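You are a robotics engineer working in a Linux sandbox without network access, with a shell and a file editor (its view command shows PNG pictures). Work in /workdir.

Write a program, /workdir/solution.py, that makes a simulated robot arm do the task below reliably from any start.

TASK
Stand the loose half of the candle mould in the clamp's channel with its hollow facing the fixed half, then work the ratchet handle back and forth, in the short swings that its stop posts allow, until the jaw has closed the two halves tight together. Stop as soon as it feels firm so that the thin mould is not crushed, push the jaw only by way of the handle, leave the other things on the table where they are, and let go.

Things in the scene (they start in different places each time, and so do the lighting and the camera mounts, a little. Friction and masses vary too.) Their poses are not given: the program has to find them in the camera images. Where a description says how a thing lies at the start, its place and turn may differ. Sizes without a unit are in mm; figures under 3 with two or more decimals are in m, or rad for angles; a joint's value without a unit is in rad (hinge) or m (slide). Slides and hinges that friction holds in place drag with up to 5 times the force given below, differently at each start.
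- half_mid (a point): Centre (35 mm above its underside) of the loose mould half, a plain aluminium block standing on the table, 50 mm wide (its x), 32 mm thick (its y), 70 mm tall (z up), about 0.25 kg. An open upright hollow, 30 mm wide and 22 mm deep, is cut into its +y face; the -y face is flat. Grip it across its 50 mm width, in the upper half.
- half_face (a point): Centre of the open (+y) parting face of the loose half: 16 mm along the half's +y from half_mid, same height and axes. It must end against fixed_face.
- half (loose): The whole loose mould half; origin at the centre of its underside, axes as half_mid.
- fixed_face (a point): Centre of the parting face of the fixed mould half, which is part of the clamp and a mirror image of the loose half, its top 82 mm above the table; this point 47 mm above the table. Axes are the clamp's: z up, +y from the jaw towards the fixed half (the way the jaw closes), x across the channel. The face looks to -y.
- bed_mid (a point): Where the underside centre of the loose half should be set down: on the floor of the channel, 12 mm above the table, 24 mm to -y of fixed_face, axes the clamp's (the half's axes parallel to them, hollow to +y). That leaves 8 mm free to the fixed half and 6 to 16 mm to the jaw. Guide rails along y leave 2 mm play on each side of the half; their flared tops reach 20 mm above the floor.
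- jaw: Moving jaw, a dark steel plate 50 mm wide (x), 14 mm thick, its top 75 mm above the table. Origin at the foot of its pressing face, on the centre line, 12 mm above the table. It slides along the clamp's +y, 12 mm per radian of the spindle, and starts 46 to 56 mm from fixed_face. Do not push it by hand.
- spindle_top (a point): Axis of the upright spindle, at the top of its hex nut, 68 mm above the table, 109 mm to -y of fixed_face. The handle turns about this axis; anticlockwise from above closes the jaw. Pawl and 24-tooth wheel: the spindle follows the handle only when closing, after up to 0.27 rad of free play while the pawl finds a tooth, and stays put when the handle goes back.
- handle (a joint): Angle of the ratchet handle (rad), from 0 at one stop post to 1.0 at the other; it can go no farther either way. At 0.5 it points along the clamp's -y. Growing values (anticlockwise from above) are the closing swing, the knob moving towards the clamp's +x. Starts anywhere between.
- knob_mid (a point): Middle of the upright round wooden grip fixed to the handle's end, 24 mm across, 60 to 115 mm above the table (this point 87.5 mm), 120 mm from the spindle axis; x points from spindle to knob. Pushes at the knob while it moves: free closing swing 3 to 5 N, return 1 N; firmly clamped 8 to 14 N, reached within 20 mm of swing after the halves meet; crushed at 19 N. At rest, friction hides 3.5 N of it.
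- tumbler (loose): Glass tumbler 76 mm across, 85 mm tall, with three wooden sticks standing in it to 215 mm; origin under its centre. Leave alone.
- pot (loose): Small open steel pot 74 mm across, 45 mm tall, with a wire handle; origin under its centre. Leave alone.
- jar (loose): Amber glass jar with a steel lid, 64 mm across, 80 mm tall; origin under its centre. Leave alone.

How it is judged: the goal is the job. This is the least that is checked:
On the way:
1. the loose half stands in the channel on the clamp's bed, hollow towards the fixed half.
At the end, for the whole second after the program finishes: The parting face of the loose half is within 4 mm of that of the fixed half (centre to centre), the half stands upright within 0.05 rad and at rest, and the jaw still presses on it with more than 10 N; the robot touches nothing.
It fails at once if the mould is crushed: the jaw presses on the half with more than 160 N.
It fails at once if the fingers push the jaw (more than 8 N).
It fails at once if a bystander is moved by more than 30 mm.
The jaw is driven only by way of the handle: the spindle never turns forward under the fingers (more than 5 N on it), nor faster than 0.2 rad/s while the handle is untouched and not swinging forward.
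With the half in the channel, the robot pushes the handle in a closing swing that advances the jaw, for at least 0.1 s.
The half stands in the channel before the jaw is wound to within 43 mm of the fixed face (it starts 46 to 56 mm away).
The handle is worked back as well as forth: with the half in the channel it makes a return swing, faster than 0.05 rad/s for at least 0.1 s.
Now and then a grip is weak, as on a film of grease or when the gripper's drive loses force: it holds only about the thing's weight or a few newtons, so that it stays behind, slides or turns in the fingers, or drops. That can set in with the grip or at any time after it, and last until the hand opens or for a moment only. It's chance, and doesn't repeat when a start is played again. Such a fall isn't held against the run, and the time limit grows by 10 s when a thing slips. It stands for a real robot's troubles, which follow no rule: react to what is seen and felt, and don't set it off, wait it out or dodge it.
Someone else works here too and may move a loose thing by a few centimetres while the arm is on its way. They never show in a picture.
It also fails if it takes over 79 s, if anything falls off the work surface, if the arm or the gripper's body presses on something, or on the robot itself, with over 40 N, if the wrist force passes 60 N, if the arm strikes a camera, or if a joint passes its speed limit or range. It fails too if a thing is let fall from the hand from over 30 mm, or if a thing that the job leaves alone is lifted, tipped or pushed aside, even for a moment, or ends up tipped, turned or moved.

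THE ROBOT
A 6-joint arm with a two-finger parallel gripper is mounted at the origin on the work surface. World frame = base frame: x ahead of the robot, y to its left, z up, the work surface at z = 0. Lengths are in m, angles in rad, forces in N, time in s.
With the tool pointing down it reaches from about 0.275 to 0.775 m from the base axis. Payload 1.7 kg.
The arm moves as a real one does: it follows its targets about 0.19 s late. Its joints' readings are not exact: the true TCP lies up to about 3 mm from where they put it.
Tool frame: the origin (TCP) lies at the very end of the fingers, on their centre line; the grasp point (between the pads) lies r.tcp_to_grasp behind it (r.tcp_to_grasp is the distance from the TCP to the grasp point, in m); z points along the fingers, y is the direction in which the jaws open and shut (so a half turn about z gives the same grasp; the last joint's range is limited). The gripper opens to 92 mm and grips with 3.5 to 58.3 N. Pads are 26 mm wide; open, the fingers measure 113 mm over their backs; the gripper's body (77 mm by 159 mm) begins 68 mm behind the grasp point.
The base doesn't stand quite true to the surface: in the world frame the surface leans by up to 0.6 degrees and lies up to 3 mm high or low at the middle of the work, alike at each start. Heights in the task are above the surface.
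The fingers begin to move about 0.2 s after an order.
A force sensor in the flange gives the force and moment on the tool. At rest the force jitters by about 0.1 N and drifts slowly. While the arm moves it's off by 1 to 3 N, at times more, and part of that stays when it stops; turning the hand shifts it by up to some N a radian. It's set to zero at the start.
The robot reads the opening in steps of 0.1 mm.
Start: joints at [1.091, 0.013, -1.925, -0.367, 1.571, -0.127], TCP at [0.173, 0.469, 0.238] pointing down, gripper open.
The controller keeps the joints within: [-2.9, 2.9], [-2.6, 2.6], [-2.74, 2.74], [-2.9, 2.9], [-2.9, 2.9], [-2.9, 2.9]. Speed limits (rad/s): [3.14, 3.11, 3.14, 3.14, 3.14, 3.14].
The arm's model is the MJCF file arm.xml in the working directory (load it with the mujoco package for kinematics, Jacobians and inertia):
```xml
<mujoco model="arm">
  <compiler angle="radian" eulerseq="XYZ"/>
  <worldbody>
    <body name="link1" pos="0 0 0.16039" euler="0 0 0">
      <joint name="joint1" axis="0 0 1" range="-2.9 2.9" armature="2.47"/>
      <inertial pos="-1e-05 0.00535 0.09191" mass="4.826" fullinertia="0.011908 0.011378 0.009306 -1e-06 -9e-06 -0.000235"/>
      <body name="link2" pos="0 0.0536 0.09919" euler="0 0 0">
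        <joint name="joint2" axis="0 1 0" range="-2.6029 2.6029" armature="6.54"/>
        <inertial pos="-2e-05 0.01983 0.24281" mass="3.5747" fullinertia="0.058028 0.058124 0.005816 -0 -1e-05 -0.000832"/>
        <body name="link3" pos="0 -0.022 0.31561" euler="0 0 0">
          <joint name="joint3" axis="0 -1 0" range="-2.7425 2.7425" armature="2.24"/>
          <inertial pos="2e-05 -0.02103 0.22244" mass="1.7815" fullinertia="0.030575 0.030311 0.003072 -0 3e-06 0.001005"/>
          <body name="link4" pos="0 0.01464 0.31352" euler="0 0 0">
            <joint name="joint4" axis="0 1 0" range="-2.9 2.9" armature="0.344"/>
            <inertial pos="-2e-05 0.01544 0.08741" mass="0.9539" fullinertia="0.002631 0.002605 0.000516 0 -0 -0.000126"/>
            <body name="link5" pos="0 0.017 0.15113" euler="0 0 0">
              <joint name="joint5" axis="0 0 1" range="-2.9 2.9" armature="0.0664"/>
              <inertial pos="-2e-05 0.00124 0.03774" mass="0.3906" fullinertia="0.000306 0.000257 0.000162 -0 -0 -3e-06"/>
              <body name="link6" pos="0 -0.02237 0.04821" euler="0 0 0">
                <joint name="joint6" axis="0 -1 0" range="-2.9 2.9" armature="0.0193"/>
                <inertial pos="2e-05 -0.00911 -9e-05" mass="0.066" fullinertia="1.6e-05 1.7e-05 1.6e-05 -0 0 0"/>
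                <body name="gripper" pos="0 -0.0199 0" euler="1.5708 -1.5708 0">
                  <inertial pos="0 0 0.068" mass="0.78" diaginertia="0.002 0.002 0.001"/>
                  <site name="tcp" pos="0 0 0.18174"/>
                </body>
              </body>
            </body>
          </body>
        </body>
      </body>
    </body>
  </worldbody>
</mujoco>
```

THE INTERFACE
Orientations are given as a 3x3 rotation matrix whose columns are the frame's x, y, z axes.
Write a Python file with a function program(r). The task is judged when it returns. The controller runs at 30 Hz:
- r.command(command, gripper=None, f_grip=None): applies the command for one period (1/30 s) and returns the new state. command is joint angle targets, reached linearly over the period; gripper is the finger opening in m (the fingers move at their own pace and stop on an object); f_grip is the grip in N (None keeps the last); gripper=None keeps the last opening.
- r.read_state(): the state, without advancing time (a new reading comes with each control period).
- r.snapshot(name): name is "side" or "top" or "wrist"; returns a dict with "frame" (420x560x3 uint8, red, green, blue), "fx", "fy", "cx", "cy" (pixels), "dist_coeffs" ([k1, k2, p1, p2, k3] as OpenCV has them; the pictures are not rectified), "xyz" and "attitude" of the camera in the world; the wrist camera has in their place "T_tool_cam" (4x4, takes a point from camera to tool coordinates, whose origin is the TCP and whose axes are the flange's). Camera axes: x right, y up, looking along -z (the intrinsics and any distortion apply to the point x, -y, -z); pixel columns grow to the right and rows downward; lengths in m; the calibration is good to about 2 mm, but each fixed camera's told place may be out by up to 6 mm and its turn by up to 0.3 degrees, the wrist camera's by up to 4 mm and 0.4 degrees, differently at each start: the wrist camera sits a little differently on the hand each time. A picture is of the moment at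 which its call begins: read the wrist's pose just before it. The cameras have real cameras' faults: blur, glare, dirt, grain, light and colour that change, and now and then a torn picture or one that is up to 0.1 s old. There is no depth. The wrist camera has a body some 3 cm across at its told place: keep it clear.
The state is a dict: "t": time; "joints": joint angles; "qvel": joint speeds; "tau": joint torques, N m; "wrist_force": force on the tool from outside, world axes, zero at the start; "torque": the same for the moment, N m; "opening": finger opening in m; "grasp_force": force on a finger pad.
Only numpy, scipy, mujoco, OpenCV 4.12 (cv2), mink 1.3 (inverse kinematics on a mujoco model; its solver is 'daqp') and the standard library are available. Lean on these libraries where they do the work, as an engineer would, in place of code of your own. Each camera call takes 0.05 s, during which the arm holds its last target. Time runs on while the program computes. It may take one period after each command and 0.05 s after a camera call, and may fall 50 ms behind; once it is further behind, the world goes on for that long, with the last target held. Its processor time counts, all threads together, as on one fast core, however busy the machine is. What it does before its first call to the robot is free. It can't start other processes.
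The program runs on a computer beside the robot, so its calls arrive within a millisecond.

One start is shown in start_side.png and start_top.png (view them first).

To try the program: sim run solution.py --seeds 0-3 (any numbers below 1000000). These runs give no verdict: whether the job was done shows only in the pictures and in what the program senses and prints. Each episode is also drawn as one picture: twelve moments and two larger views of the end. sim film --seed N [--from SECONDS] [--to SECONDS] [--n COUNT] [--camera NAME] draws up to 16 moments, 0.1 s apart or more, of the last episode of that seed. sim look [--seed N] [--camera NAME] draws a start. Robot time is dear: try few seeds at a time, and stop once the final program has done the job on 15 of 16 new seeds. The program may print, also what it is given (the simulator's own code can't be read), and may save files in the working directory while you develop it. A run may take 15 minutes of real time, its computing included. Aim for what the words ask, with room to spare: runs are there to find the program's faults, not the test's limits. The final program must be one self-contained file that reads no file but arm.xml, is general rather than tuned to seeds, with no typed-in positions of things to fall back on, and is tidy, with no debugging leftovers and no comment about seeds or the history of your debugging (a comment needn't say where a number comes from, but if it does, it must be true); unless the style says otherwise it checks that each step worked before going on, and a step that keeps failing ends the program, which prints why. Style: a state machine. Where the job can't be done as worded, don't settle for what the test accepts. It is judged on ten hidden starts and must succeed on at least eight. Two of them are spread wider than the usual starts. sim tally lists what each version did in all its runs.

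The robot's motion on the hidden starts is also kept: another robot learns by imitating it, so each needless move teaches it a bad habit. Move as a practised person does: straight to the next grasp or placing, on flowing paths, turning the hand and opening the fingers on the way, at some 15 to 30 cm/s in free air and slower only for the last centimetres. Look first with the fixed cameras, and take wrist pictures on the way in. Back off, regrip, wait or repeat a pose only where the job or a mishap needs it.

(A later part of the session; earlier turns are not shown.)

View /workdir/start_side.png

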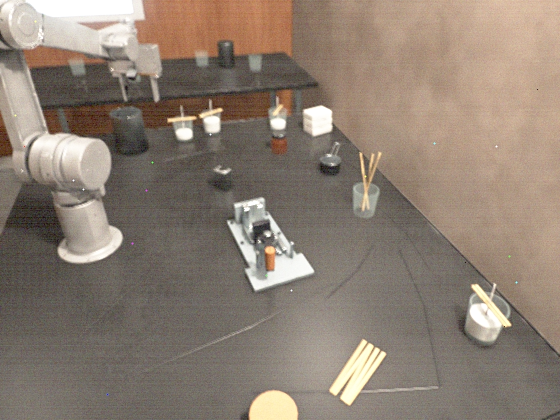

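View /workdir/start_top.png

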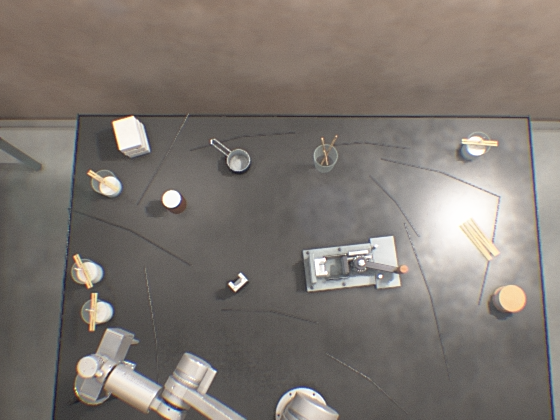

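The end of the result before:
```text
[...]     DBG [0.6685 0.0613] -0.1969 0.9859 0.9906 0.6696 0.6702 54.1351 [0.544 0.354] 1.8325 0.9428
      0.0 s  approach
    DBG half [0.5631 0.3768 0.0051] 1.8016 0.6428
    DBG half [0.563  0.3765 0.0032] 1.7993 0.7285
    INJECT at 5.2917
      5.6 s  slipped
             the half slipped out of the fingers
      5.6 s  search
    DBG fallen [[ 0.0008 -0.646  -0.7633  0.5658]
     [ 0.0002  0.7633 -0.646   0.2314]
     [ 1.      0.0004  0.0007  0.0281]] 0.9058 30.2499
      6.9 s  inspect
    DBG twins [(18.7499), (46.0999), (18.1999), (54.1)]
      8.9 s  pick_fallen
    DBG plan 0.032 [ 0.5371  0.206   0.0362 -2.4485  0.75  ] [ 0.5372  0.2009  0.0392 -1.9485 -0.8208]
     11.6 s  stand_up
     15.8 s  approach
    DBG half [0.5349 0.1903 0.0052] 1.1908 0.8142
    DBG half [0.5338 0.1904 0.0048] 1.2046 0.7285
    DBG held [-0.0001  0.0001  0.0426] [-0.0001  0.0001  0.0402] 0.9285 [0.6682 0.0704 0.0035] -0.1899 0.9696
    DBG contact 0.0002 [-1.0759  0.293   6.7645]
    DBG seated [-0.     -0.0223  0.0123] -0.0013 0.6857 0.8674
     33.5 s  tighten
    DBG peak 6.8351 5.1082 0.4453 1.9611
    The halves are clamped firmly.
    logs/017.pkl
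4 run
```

```bash
cd /workdir; python - <<'E'
import pickle,lib,numpy as np,cv2
log,shots,note=pickle.load(open('logs/019.pkl','rb'))
im=[s[2]['frame'][...,::-1] for s in shots if s[0]=='wrist'][2:8]
cv2.imwrite('m.png',np.vstack([np.hstack(im[:3]),np.hstack(im[3:])]))
for n in (16,17,18,19):
    log,shots,note=pickle.load(open(f'logs/{n:03d}.pkl','rb'))
    v=np.abs([s['qvel'] for _,_,s in log]);t=np.array([s['t'] for _,_,s in log]);print(n,v.max(0).round(2),t[v.argmax(0)].round(1))
E
sim film --seed 22 --from 5 --to 19 --n 16 --camera side; ls -t pics | head -3
```

View /workdir/m.png

```text
16 [0.64 1.29 1.88 2.8  1.45 2.09] [12.2 12.  12.6 12.3 12.1 19.4]
17 [0.5  1.45 2.15 2.8  1.3  2.76] [16.7 10.  13.2 12.9 13.1 16.7]
18 [0.57 1.57 1.92 2.81 1.16 2.77] [20.9 14.4 15.2 14.9 18.  18. ]
19 [0.91 0.64 0.83 1.24 1.81 2.47] [ 5.8  4.7  5.8  5.7  5.7 26.9]
picture: /workdir/pics/part_1_22.png
part_1_22.png
film_37_23.png
film_37_22.png
```

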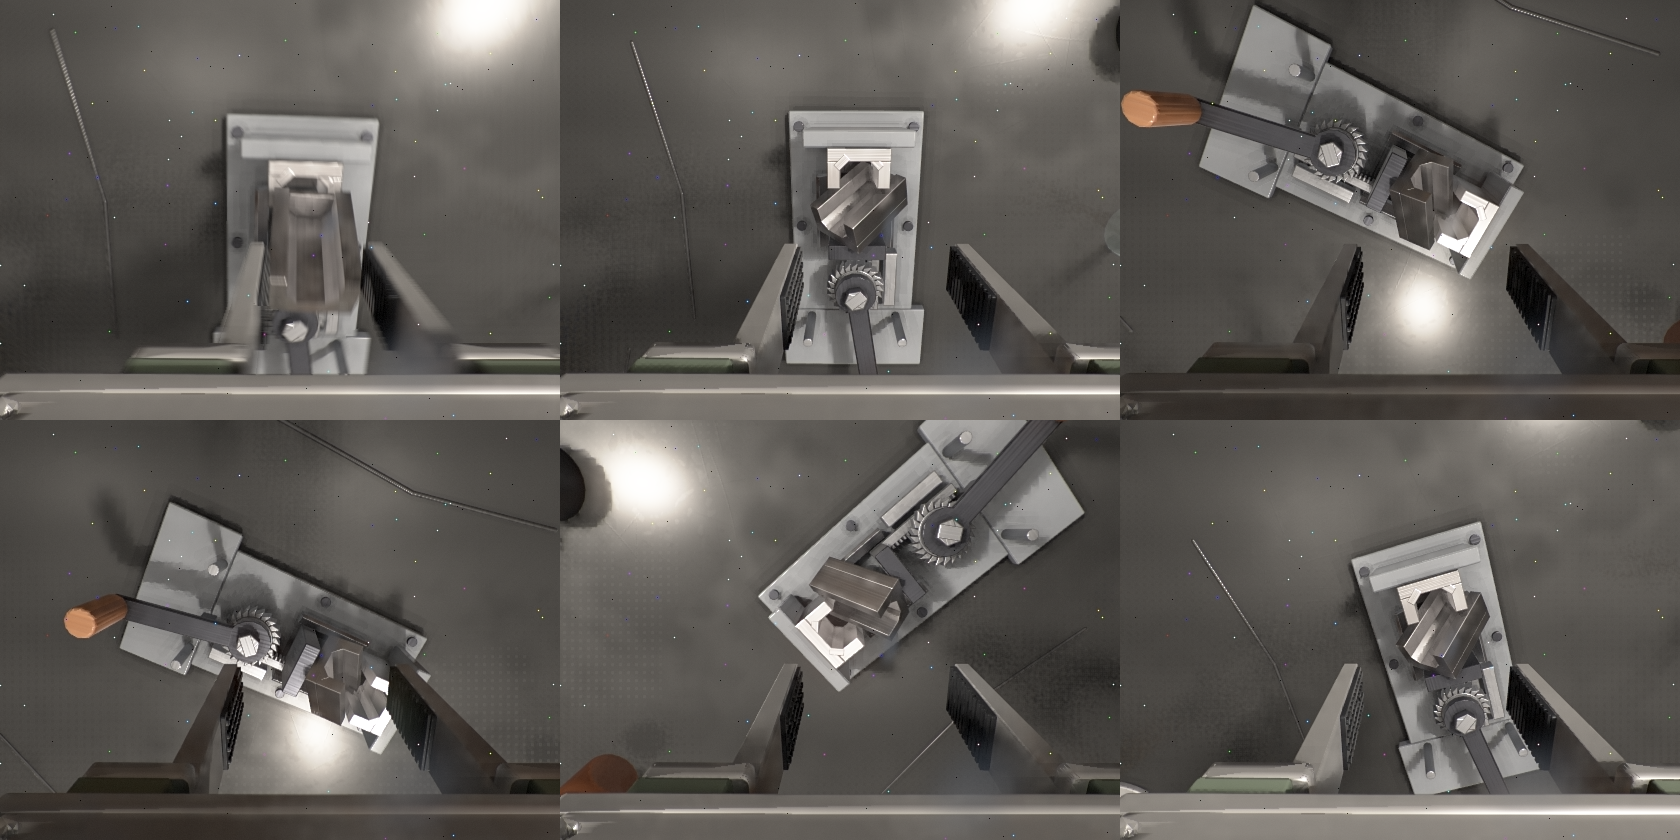

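View /workdir/pics/part_1_22.png

```bash
cd /workdir; cat p2_job.py | sed -n '/^class Job/,$p'
```

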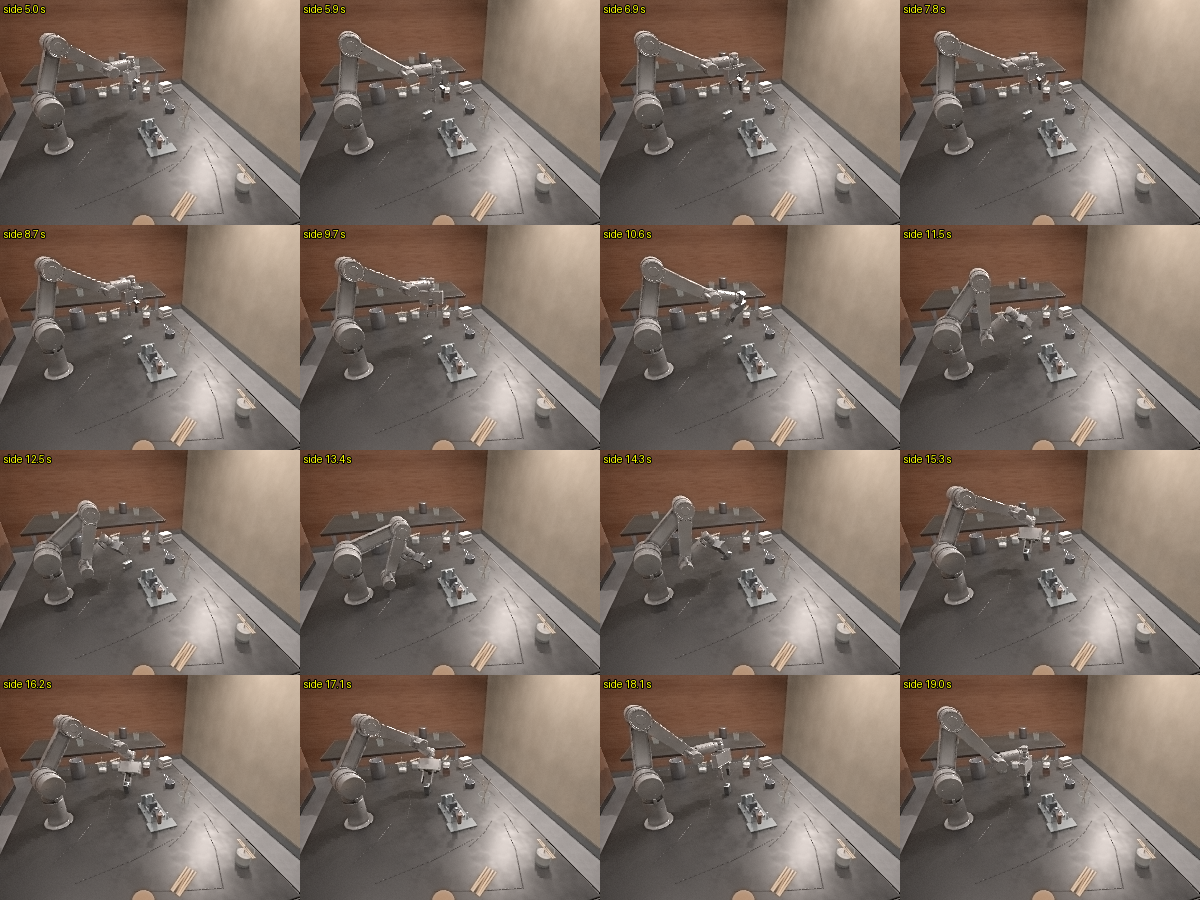

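```text
class Job:
    """The state machine: each state is a method that returns the next state."""

    GRASP_DEPTH = 0.028  # fingertips below the half's top
    OPEN_FOR_HALF, OPEN_FOR_KNOB = 0.074, 0.064
    HALF_GRIP, FULL_GRIP, KNOB_GRIP = 25.0, 55.0, 10.0
    CARRY_HEIGHT = 0.098  # the half's underside above the bed
    KNOB_LEVEL, LOOK_HEIGHT = 0.085, 0.19  # fingertips above the table
    BACK, FORTH = 0.055, 0.945  # ends of the swing, clear of the stop posts
    STROKE = 3 * 2 * np.pi / 24  # a full swing gains three teeth
    LEAST_WINDING, MOST_WINDING = (0.046 - HALF_THICK) / 0.012, (0.056 - HALF_THICK) / 0.012
    RETURN_RATE, FREE_RATE, FEEL_RATE, CREEP_RATE = 1.2, 0.7, 0.23, 0.1
    TOUCH_RISE, FIRM_RISE = 2.5, 4.8  # push at the knob above that of the free swing
    JAM = 13.0

    def __init__(self, robot):
        self.robot, self.arm = robot, Arm(robot)
        self.mount = np.eye(4)  # correction to the wrist camera's told place
        self.setbacks = Counter()
        self.visited, self.decoys = set(), []
        self.wound = 0.0  # the spindle has turned no further than this
        self.engage = None  # handle angle at which the pawl next finds a tooth
        self.free_pushes = []

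    def run(self):
        state = self.survey
        while state:
            print(f"{self.arm.state['t']:5.1f} s  {state.__name__}")
            self.visited.add(state.__name__)
            state = state()

    def setback(self, what, limit=3):
        """Note a failed check; the same one failing again and again ends the program."""
        self.setbacks[what] += 1
        print(f"         {what}")
        if self.setbacks[what] > limit:
            raise Failure(f"{what} ({self.setbacks[what]} times)")

    def wrist_view(self):
        self.arm.state = self.robot.read_state()
        tool = self.arm.tool()
        shot = self.robot.snapshot("wrist")
        return View({**shot, "T_tool_cam": self.mount @ shot["T_tool_cam"]}, tool,
                    self.arm.state["opening"])

    def bump(self, limit):
        """A test for the force on the tool having changed by more than the limit from now."""
        rest = self.arm.load(6)[:3]
        return lambda: np.linalg.norm(self.arm.load()[:3] - rest) > limit

    def dropped(self):
        """Watch the grip on the half: squeeze harder if it sags; true once the half is gone."""
        arm = self.arm
        if arm.state["grasp_force"] < 0.8 * self.HALF_GRIP:
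            arm.fingers(arm.opening, self.FULL_GRIP)
        return arm.state["opening"] < self.width - 0.005

    def close_on(self, width, grip):
        """Shut the fingers; true if they stop on something of this width."""
        arm, openings = self.arm, deque(maxlen=3)

        def stopped():
            openings.append(arm.state["opening"])
            return len(openings) == 3 and np.ptp(openings) < 0.0005 and (
                arm.state["grasp_force"] > 1 and openings[-1] < width + 0.004)

        self.width = width
        arm.fingers(width - 0.015, grip)
        arm.wait(1.3, stopped)
        return abs(arm.state["opening"] - width) < 0.004

    def open_to(self, opening):
        """Open the fingers, and wait until they are clear of what they held."""
        arm = self.arm
        clear = min(arm.state["opening"] + 0.006, opening - 0.002)
        arm.fingers(opening)
        if not arm.wait(1.5, lambda: arm.state["opening"] > clear):
            raise Failure("the fingers do not open")

    def set_down(self, seat, margin):
        """Lower the held half towards a tool pose, the last `margin` of it by feel.

        Returns how far above that pose it stopped, and the force that was met.
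        """
        arm = self.arm
        rest, bumped = arm.load(6), self.bump(7)
        drop = max(arm.goal[2] - seat[2] - margin, 0)
        arm.move_by(down(drop), 0.5 + 7 * drop, delay=max(arm.remaining() - 0.4, 0))
        touched = arm.run(lead=0.1, until=lambda: self.dropped() or bumped())
        while not touched and arm.goal[2] > seat[2] - margin - 0.008:
            arm.move_by(down(0.012 * DT), 0.15)
            arm.step()
            touched = self.dropped() or arm.load()[2] - rest[2] > 3.5
        height = arm.where()[2] - seat[2]
        arm.stop(seat - down(height + 0.0005))
        return height, (arm.load() - rest)[:3]

    # ---- fetching the half

    def survey(self):
        """Find clamp, handle and half from above; two pictures must agree, as one may be torn."""
        top, again = (View(self.robot.snapshot("top")) for _ in range(2))
        self.clamp, share = find_clamp(top)
        same, same_share = again.fit(CLAMP, self.clamp, ON_TABLE, (3, 2))
        (self.angle, warmth), (angle, _) = (find_handle(v, self.clamp) for v in (top, again))
        self.half, score = find_half(top, self.clamp)
        print('DBG', self.clamp[:2, 3], yaw_of(self.clamp), share, same_share, self.angle, angle, warmth, self.half[:2, 3], yaw_of(self.half), score)
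        if min(share, same_share) < 0.55 or np.linalg.norm(same - self.clamp) > 0.03:
            self.setback("the clamp is not seen clearly from above", 6)
        elif warmth < 8 or abs(angle - self.angle) > 0.05:
            self.setback("the knob is not seen clearly from above", 6)
        elif score < 0.5:
            self.setback("the half is not seen clearly from above", 6)
        else:
            self.top, self.clutter = top, Clutter(top, self.clamp, self.half)
            return self.approach
        return self.survey

    def grasp_pose(self):
        """Of the two grasps across the half's width, the one with less turning on to the clamp."""
        arm, xy = self.arm, self.half[:2, 3]
        options = []
        for side in (np.pi / 2, -np.pi / 2):
            yaw = arm.reachable_yaw(xy, yaw_of(self.half) + side)
            end = arm.reachable_yaw(self.clamp[:2, 3], yaw_of(self.clamp) + side)
            cramped = max(abs(arm.wrist_turn(xy, yaw)) - 2.6, 0)
            options.append((1.2 * abs(yaw - arm.goal[3]) + abs(end - yaw) + 40 * cramped, yaw))
        return np.array([*xy, self.half[2, 3] + HALF_TALL - self.GRASP_DEPTH, min(options)[1], 0])

    def approach(self):
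        """Fly to the half and sink over it, correcting from wrist pictures on the way in."""
        arm = self.arm
        arm.fingers(self.OPEN_FOR_HALF)
        arm.move_to(self.grasp_pose() - down(0.095))
        arm.run(lead=0.45)
        arm.move_by(down(0.05), 1.1)
        arm.wait(0.35)
        confirmed = False
        for _ in range(6):
            half, share = refine_half(self.wrist_view(), self.half)
            print('DBG half', half[:3, 3], yaw_of(half), share)
            if share < 0.6:
                if not confirmed:  # sink no further over something unknown
                    arm.stop([*arm.goal[:2], arm.reference[2], *arm.goal[3:]])
                arm.wait(0.2)
                continue
            self.half = upright(*half[:2, 3], self.half[2, 3], yaw_of(half))
            step = self.grasp_pose() - down(0.045) - arm.goal
            arm.move_by(step)
            small = np.linalg.norm(step[:3]) < (0.006 if confirmed else 0.016) and abs(step[3]) < 0.16
            if confirmed and small:
                return self.grasp
            confirmed = True
            arm.run(lead=0.45 if small else 0.25)
        self.setback("the half is not where it was seen")
        return self.search

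    def grasp(self):
        arm = self.arm
        arm.move_by(down(0.045), 0.7)
        if arm.run(lead=0.1, until=self.bump(10)):
            arm.stop(arm.where())
            self.setback("the fingers met something on the way down")
            return self.search
        if not self.close_on(HALF_WIDTH, self.HALF_GRIP):
            self.setback("the fingers did not close on the half")
            return self.search
        self.held = np.linalg.inv(arm.tool()) @ self.half
        self.nudge = 0.0
        return self.carry

    # ---- standing it in the channel

    def place_pose(self):
        """The tool pose that stands the held half on the bed."""
        T = self.clamp @ pose(BED + (self.nudge, 0, 0)) @ np.linalg.inv(self.held)
        return tool_vector(T, self.arm.wrist_turn(T[:2, 3], 0))

    def carry(self):
        arm = self.arm
        above = self.place_pose() - down(self.CARRY_HEIGHT)
        arm.rise_to(above[2], 0.85)
        arm.move_to(above, delay=0.3)
        if arm.run(lead=-0.05, until=self.dropped):
            return self.slipped
        return self.align

    def align(self):
        """Measure the held half and the clamp in one picture, so the camera's errors cancel."""
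        arm = self.arm
        view = self.wrist_view()
        half, half_share = refine_held(view, view.tool @ self.held)
        view.blockers.append((HALF, half))
        clamp, clamp_share = refine_clamp(view, self.clamp, 0.0225)
        print('DBG held', self.held[:3, 3], (np.linalg.inv(view.tool) @ half)[:3, 3], half_share, clamp[:3, 3], yaw_of(clamp), clamp_share)
        if self.dropped():
            return self.slipped
        if half_share < 0.45 or clamp_share < 0.5:
            self.setback("the half or the channel is not seen clearly from the wrist", 8)
            arm.wait(0.15)
            return self.align

        # The pads centre the half, which shows how far sideways the camera really sits.
        held = np.linalg.inv(view.tool) @ half
        sideways = pose((0, -apply(held, (0, 0, HALF_TALL - 0.015))[1], 0))
        self.mount, self.held = sideways @ self.mount, sideways @ held
        self.clamp = view.tool @ sideways @ np.linalg.inv(view.tool) @ clamp
        step = self.place_pose() - arm.goal
        step[2] = 0
        arm.move_by(step)
        return self.lower

    def lower(self):
        """Lower the half between jaw and fixed half, the last millimetres by feel."""
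        arm = self.arm
        height, force = self.set_down(self.place_pose(), 0.004)
        print('DBG contact', height, force)
        if self.dropped():
            return self.slipped
        if height < 0.005 and force[2] > 2:
            return self.release
        self.setback("the half did not come down on the bed", 5)
        sideways = force @ self.clamp[:3, 0]
        if height < 0.022 and abs(sideways) > 2 + 0.3 * force[2]:  # on a rail's flare: give way to it
            self.nudge += 0.0015 * np.sign(sideways)
        arm.move_by(-down(0.006), 0.3)
        arm.run(lead=-0.25)
        return self.align

    def seated(self, view):
        """Whether the picture shows the half standing in the channel, facing the fixed half."""
        clamp, clamp_share = refine_clamp(view, self.clamp, 0.0075)
        poses = [clamp @ upright(*BED + (0, -0.003, 0), turn) for turn in span(0.08, 0.08)]
        half, share = view.locate(HALF, poses, grid(0.003, 0.012, 0.0015) @ clamp[:3, :3].T,
                                  (0.004, 0.006, 0.003, 0.005, 0.005, 0.05), tries=2)
        local = np.linalg.inv(clamp) @ half
        print('DBG seated', local[:3, 3], yaw_of(local), share, clamp_share)
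        return (min(share, clamp_share) > 0.55 and abs(yaw_of(local)) < 0.2
                and (np.abs(local[:3, 3] - BED) < (0.004, 0.018, 0.006)).all())

    def release(self):
        """Let go, and check on the way up that the half stands in the channel."""
        arm = self.arm
        self.open_to(self.OPEN_FOR_HALF)
        arm.rise_to(0.108, 0.6)
        arm.run(lead=0.2)
        for _ in range(3):
            if self.seated(self.wrist_view()):
                return self.reach_knob
            arm.wait(0.25)
        self.setback("the half is not seen standing in the channel")
        self.half = self.clamp @ pose(BED)
        return self.search

    # ---- getting back a half that was lost

    def slipped(self):
        """The fingers are empty. A half that was hardly lifted still stands where it stood."""
        arm = self.arm
        self.setback("the half slipped out of the fingers", 4)
        lost = arm.tool() @ self.held
        arm.stop(arm.reference)
        arm.fingers(self.OPEN_FOR_HALF)
        if lost[2, 2] > 0.9 and lost[2, 3] - self.half[2, 3] < 0.055 and (
                np.linalg.norm(lost[:2, 3] - self.half[:2, 3]) < 0.015):
            arm.wait(0.25)
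            return self.approach
        self.half = upright(*apply(lost, HALF_MID)[:2], 0, 0)
        return self.search

    def look_from(self, xy, yaw):
        """Come to rest with the hand high over a place, and take a wrist picture."""
        arm = self.arm
        arm.rise_to(self.LOOK_HEIGHT)
        arm.run(lead=0.35)
        xy = xy * min(1, 0.72 / np.linalg.norm(xy))
        arm.move_to(np.array([*xy, self.LOOK_HEIGHT, yaw, 0]))
        arm.run(lead=-0.3)
        view = self.wrist_view()
        clamp, share = refine_clamp(view, self.clamp, 0.0225)
        if share > 0.75 and view.visible(CLAMP, clamp).sum() > 120:
            self.clamp = clamp
        return view

    def search(self):
        """Look down on where the half was last known, and see how it has come to rest."""
        arm = self.arm
        self.open_to(self.OPEN_FOR_HALF)
        near = apply(self.half, HALF_MID)[:2]
        turns = self.setbacks["the half is not found"]
        view = self.look_from(near, arm.reachable_yaw(near, arm.goal[3] + (2.0 if turns else 0)))
        if over_clamp(self.clamp, near, 0.03) and self.seated(view):
            return self.reach_knob
        view.blockers.append((CLAMP, self.clamp))
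        half, share, score = find_fallen(view, near, self.clamp, self.clutter)
        print('DBG fallen', half[:3], share, score)
        if score < 12:
            self.setback("the half is not found")
            if "grasp" not in self.visited:  # something else was taken for it from above
                self.decoys.append(near)
                self.half, _ = find_half(self.top, self.clamp, self.decoys)
                self.clutter = Clutter(self.top, self.clamp, self.half)
            return self.search
        if half[2, 2] > 0.9:
            self.half = upright(*half[:3, 3], yaw_of(half))
            return self.approach
        self.half, self.first_view = half, view
        return self.inspect

    def inspect(self):
        """A fallen half looks the same either way round from above: view an end and a side too."""
        arm, centre = self.arm, apply(self.half, HALF_MID)
        level = self.half[:2, np.argsort(np.abs(self.half[2, :3]))[:2]]
        heading = np.array([np.cos(arm.goal[3]), np.sin(arm.goal[3])])
        corner = level @ np.where(heading @ level > 0, 1, -1) / np.sqrt(2)
        view = self.look_from(centre[:2] + 0.14 * corner - 0.08 * heading, arm.goal[3])
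        view.blockers.append((CLAMP, self.clamp))
        fits = []
        for turn in np.pi * np.eye(4, 3):
            twin = self.half @ pose(HALF_MID, turn) @ pose(-HALF_MID)
            half, _, score = fit_fallen(view, view.search(FALLEN, [twin], grid(0.008, 0.008, 0.002))[0])
            first, _, first_score = fit_fallen(self.first_view, twin)
            fits.append((score + first_score, first))
        print('DBG twins', [f[0] for f in fits])
        score, self.half = max(fits, key=lambda fit: fit[0])
        if score < 20:
            self.setback("the fallen half is not seen clearly")
            return self.search
        return self.pick_fallen

    def clear(self, centres, radii):
        """Whether balls keep off the table, the clamp and the other things."""
        knob = knob_at(self.angle)
        boxes = np.r_[CLAMP.boxes, [[(-0.055, -0.17, 0), (0.055, -0.12, 0.065)],
                                    [knob - 0.012, knob + (0.012, 0.012, KNOB_HEIGHT)]]]
        local = apply(np.linalg.inv(self.clamp), centres)[:, None]
        to_clamp = np.linalg.norm(local - np.clip(local, boxes[:, 0], boxes[:, 1]), axis=2).min(1)
        off_clutter = ((self.clutter.distance(centres[:, :2]) > radii + 0.01)
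                       | (centres[:, 2] - radii > Clutter.HEIGHT))
        return ((centres[:, 2] > radii) & (to_clamp > radii) & off_clutter).all()

    def hand_clear(self, p, opening):
        y = opening / 2 / MM
        balls = [(79, -17, -161, 26), (0, 0, -170, 50)]
        for side in (-1, 1):
            balls += [(8, side * (y + 5), -5, 8), (-8, side * (y + 5), -5, 8),
                      (0, side * (y + 6), -30, 15), (0, side * (y + 18), -62, 20),
                      (0, side * 45, -115, 45)]
        balls = np.array(balls) * MM
        return self.clear(apply(tool_pose(p), balls[:, :3]), balls[:, 3])

    def righting_plans(self):
        """Ways to give the fallen half a quarter turn: (width, pick pose, set-down pose)."""
        arm, half = self.arm, self.half
        centre = apply(half, HALF_MID)
        across, width = (0, HALF_WIDTH) if abs(half[2, 0]) < 0.5 else (1, HALF_THICK)
        axis = np.array([*half[:2, across], 0]) / np.linalg.norm(half[:2, across])
        # The level direction that is to come up: the open end, or the hollow if on its head.
        ahead = np.cross(axis, (0, 0, 1))
        comes_up = 2 if abs(half[2, 2]) < 0.5 else 1
        ahead *= np.sign(ahead @ half[:3, comes_up])
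        sizes = np.array([HALF_WIDTH, HALF_THICK, HALF_TALL])
        forward = 0.012 if comes_up == 2 else 0.004
        spots = [centre[:2] + step[:2] for step in sorted(grid(0.15, 0.15, 0.05), key=np.linalg.norm)]
        spots = [xy for xy in spots if 0.33 < np.linalg.norm(xy) < 0.65
                 and not over_clamp(self.clamp, xy, 0.06) and self.clutter.distance(xy) > 0.1]
        for lean, depth, sign in product((0.75, 0.55, 0.95, 0.35), (0.011, 0.003), (1, -1)):
            grasp = centre + forward * ahead
            grasp[2] += np.abs(half[2, :3]) @ sizes / 2 - depth
            pick = np.array([*grasp, arm.reachable_yaw(grasp, np.arctan2(*sign * ahead[1::-1])),
                             sign * lean])
            pick[:3] += self.robot.tcp_to_grasp * tool_pose(pick)[:3, 2]
            if not (self.hand_clear(pick, width + 0.024)
                    and arm.can_follow([pick - down(0.09), pick], self.clear)):
                continue
            for xy, turn in product(spots[:6], sorted(span(3.0, 0.5), key=abs)):
                put = np.array([*xy, sizes[comes_up] / 2 + forward, pick[3] + turn,
                                sign * (lean - np.pi / 2)])
                put[:3] += self.robot.tcp_to_grasp * tool_pose(put)[:3, 2]
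                path = [pick - down(0.09), put - down(0.09), put]
                if self.hand_clear(put, width + 0.024) and arm.can_follow(path, self.clear):
                    yield width, pick, put

    def pick_fallen(self):
        """Grip the fallen half with the hand leaning over the end that is to come up."""
        arm = self.arm
        width, pick, self.put = next(self.righting_plans(), (None,) * 3)
        print('DBG plan', width, pick, self.put)
        if pick is None:
            raise Failure("the half has fallen where the hand has no room to stand it up")
        arm.fingers(width + 0.024)
        arm.move_to(pick - down(0.09))
        arm.run(lead=-0.1)
        arm.move_to(pick, 1.0)
        if arm.run(lead=0.0, until=self.bump(10)):
            arm.stop(arm.where())
        elif self.close_on(width, self.HALF_GRIP):
            self.held = np.linalg.inv(arm.tool()) @ self.half
            return self.stand_up
        self.setback("the fallen half was not gripped")
        return self.search

    def stand_up(self):
        arm = self.arm
        arm.move_by(-down(0.09))
        arm.move_to(self.put - down(0.09), delay=0.45)
        if not arm.run(lead=-0.1, until=self.dropped):
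            self.set_down(self.put, 0.007)
        if self.dropped():
            return self.slipped
        self.half = arm.tool() @ self.held
        self.open_to(self.width + 0.024)
        arm.move_by(-down(0.09))
        arm.run(lead=0.2)
        if self.half[2, 2] < 0.9:
            return self.search
        self.half = upright(*self.half[:2, 3], 0, yaw_of(self.half))
        return self.approach

    # ---- working the ratchet

    def knob_pose(self, angle):
        """The hand keeps its heading on the round knob, as turning it would shift the sensor."""
        return np.array([*apply(self.clamp, knob_at(angle) + (0, 0, self.KNOB_LEVEL)), self.heading, 0])

    def hand_angle(self):
        x, y, _ = apply(np.linalg.inv(self.clamp), self.arm.tool()[:3, 3]) - SPINDLE
        return 0.5 + np.arctan2(x, -y)

    def push(self, periods=1):
        """The closing moment about the spindle, as a force at the knob."""
        load = self.arm.load(periods) - self.tare
        lever = self.arm.tool()[:3, 3] - apply(self.clamp, SPINDLE)
        return -(np.cross(lever, load[:3])[2] + load[5]) / HANDLE_LENGTH

    def reach_knob(self):
        """Glide over jaw and spindle, and bring the open fingers round the knob."""
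        arm = self.arm
        self.angle = np.clip(self.angle, 0.03, 0.97)
        along = yaw_of(self.clamp) + np.pi / 2
        self.heading = along + np.pi * round((arm.goal[3] - along) / np.pi)
        for end in (0, 1):  # keep the last joint inside its range over the whole swing
            turn = arm.wrist_turn(apply(self.clamp, knob_at(end)), self.heading)
            self.heading += turn - np.clip(turn, -2.8, 2.8)
        arm.fingers(self.OPEN_FOR_KNOB)
        arm.move_to(self.knob_pose(self.angle))
        if arm.run(lead=0.1, until=self.bump(10)):
            arm.stop(arm.where())
            self.setback("the fingers met something on the way to the knob")
            return self.refind_knob
        return self.grip_knob

    def grip_knob(self):
        arm = self.arm
        arm.fingers(KNOB_WIDTH - 0.015, self.KNOB_GRIP)
        arm.wait(0.27)
        self.tare = arm.load(6)
        self.robot.note = (self.clamp, self.tare[:3], arm.state['t'] + 0.8)  # DBG
        if not self.close_on(KNOB_WIDTH, self.KNOB_GRIP):
            self.setback("the fingers did not close on the knob")
            return self.refind_knob
        return self.swing_back if self.angle > 0.62 else self.swing_forth

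    def refind_knob(self):
        """Look for the knob from above the middle of its swing."""
        self.open_to(self.OPEN_FOR_HALF)
        if self.engage is not None:
            self.wound, self.engage = self.winding(), None
        view = self.look_from(self.knob_pose(0.5)[:2], self.heading)
        self.angle, warmth = find_handle(view, self.clamp)
        if warmth < 8:
            self.setback("the knob is not seen from the wrist")
            return self.refind_knob
        self.arm.move_to(self.knob_pose(self.angle) - down(0.05))
        self.arm.run(lead=0.25)
        return self.reach_knob

    def swing(self, end, rate, until=lambda: False):
        """Lead the knob along its arc; stops dead and returns True if `until` comes true."""
        arm = self.arm
        while self.angle != end:
            stride = rate() * DT
            self.angle = float(np.clip(end, self.angle - stride, self.angle + stride))
            arm.move_to(self.knob_pose(self.angle), 0.2)
            arm.step()
            if until():
                break
        else:
            if not arm.run(lead=-0.07, until=until):
                return False
        self.angle = self.hand_angle()
        arm.stop(self.knob_pose(self.angle))
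        return True

    def forced_open(self):
        return self.arm.state["opening"] > KNOB_WIDTH + 0.006

    def winding(self):
        """An upper bound on how far the spindle has turned."""
        return self.wound + max(self.angle - self.engage, 0)

    def near(self):
        """Whether the halves may be about to meet."""
        return self.winding() > self.LEAST_WINDING - 0.1

    def rise(self, periods=1):
        """The push at the knob above that of the free closing swing."""
        free = np.median(self.free_pushes[-30:]) if len(self.free_pushes) > 5 else 4.0
        return self.push(periods) - max(free, 3.0)

    def swing_back(self):
        if self.engage is None:
            self.engage = self.BACK
        else:
            self.wound, self.engage = self.winding(), max(self.angle - self.STROKE, self.BACK)
        if self.wound > self.MOST_WINDING + 1.2:
            raise Failure("the clamp never became firm")
        if self.swing(self.BACK, lambda: self.RETURN_RATE, lambda: self.push(2) < -self.JAM):
            self.setback("the handle met resistance on its way back")
        return self.swing_forth

    def swing_forth(self):
        """Brisk while the halves cannot yet touch, then slowly, feeling for them to meet."""
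        if self.engage is None:
            self.engage = self.angle

        def resisted():
            if self.forced_open():
                return True
            if self.near():
                return self.rise() > self.TOUCH_RISE
            if self.hand_angle() > self.engage + 0.27:
                self.free_pushes.append(self.push())
            return self.push(2) > self.JAM

        if self.swing(self.FORTH, lambda: self.FEEL_RATE if self.near() else self.FREE_RATE, resisted):
            return self.tighten
        return self.swing_back

    def tighten(self):
        """Take the peak of the push as the arm comes to rest; creep on if it is not yet firm."""
        arm, peak = self.arm, self.rise(2)
        for _ in range(5):
            arm.step()
            peak = max(peak, self.rise(2))
        print('DBG peak', peak, self.push() - self.rise(), self.angle, self.winding())
        if self.forced_open():
            return self.regrip
        if peak > self.FIRM_RISE and self.near():
            return self.let_go
        end = max(min(self.angle + 0.08, self.FORTH), self.angle)
        if not self.swing(end, lambda: self.CREEP_RATE,
                          lambda: self.rise(2) > self.FIRM_RISE or self.forced_open()):
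            return self.swing_forth if end < self.FORTH else self.swing_back
        return self.regrip if self.forced_open() else self.let_go

    def regrip(self):
        """The knob has forced the fingers apart: centre the hand on it and grip afresh."""
        self.setback("the grip on the knob gave way")
        arm = self.arm
        self.angle -= (arm.state["opening"] - KNOB_WIDTH) / 2 / HANDLE_LENGTH
        arm.move_to(self.knob_pose(self.angle))
        arm.fingers(self.OPEN_FOR_KNOB)
        arm.run(lead=-0.2)
        return self.grip_knob

    def let_go(self):
        arm = self.arm
        self.open_to(self.OPEN_FOR_KNOB)
        arm.move_by(-down(0.06))
        arm.run(lead=-0.25)
        if not self.near():
            raise Failure("the handle became firm before the halves could have met")
        print("The halves are clamped firmly.")


def program(r):
    try:
        Job(r).run()
    except Failure as failure:
        print(f"Stopped: {failure}")
```

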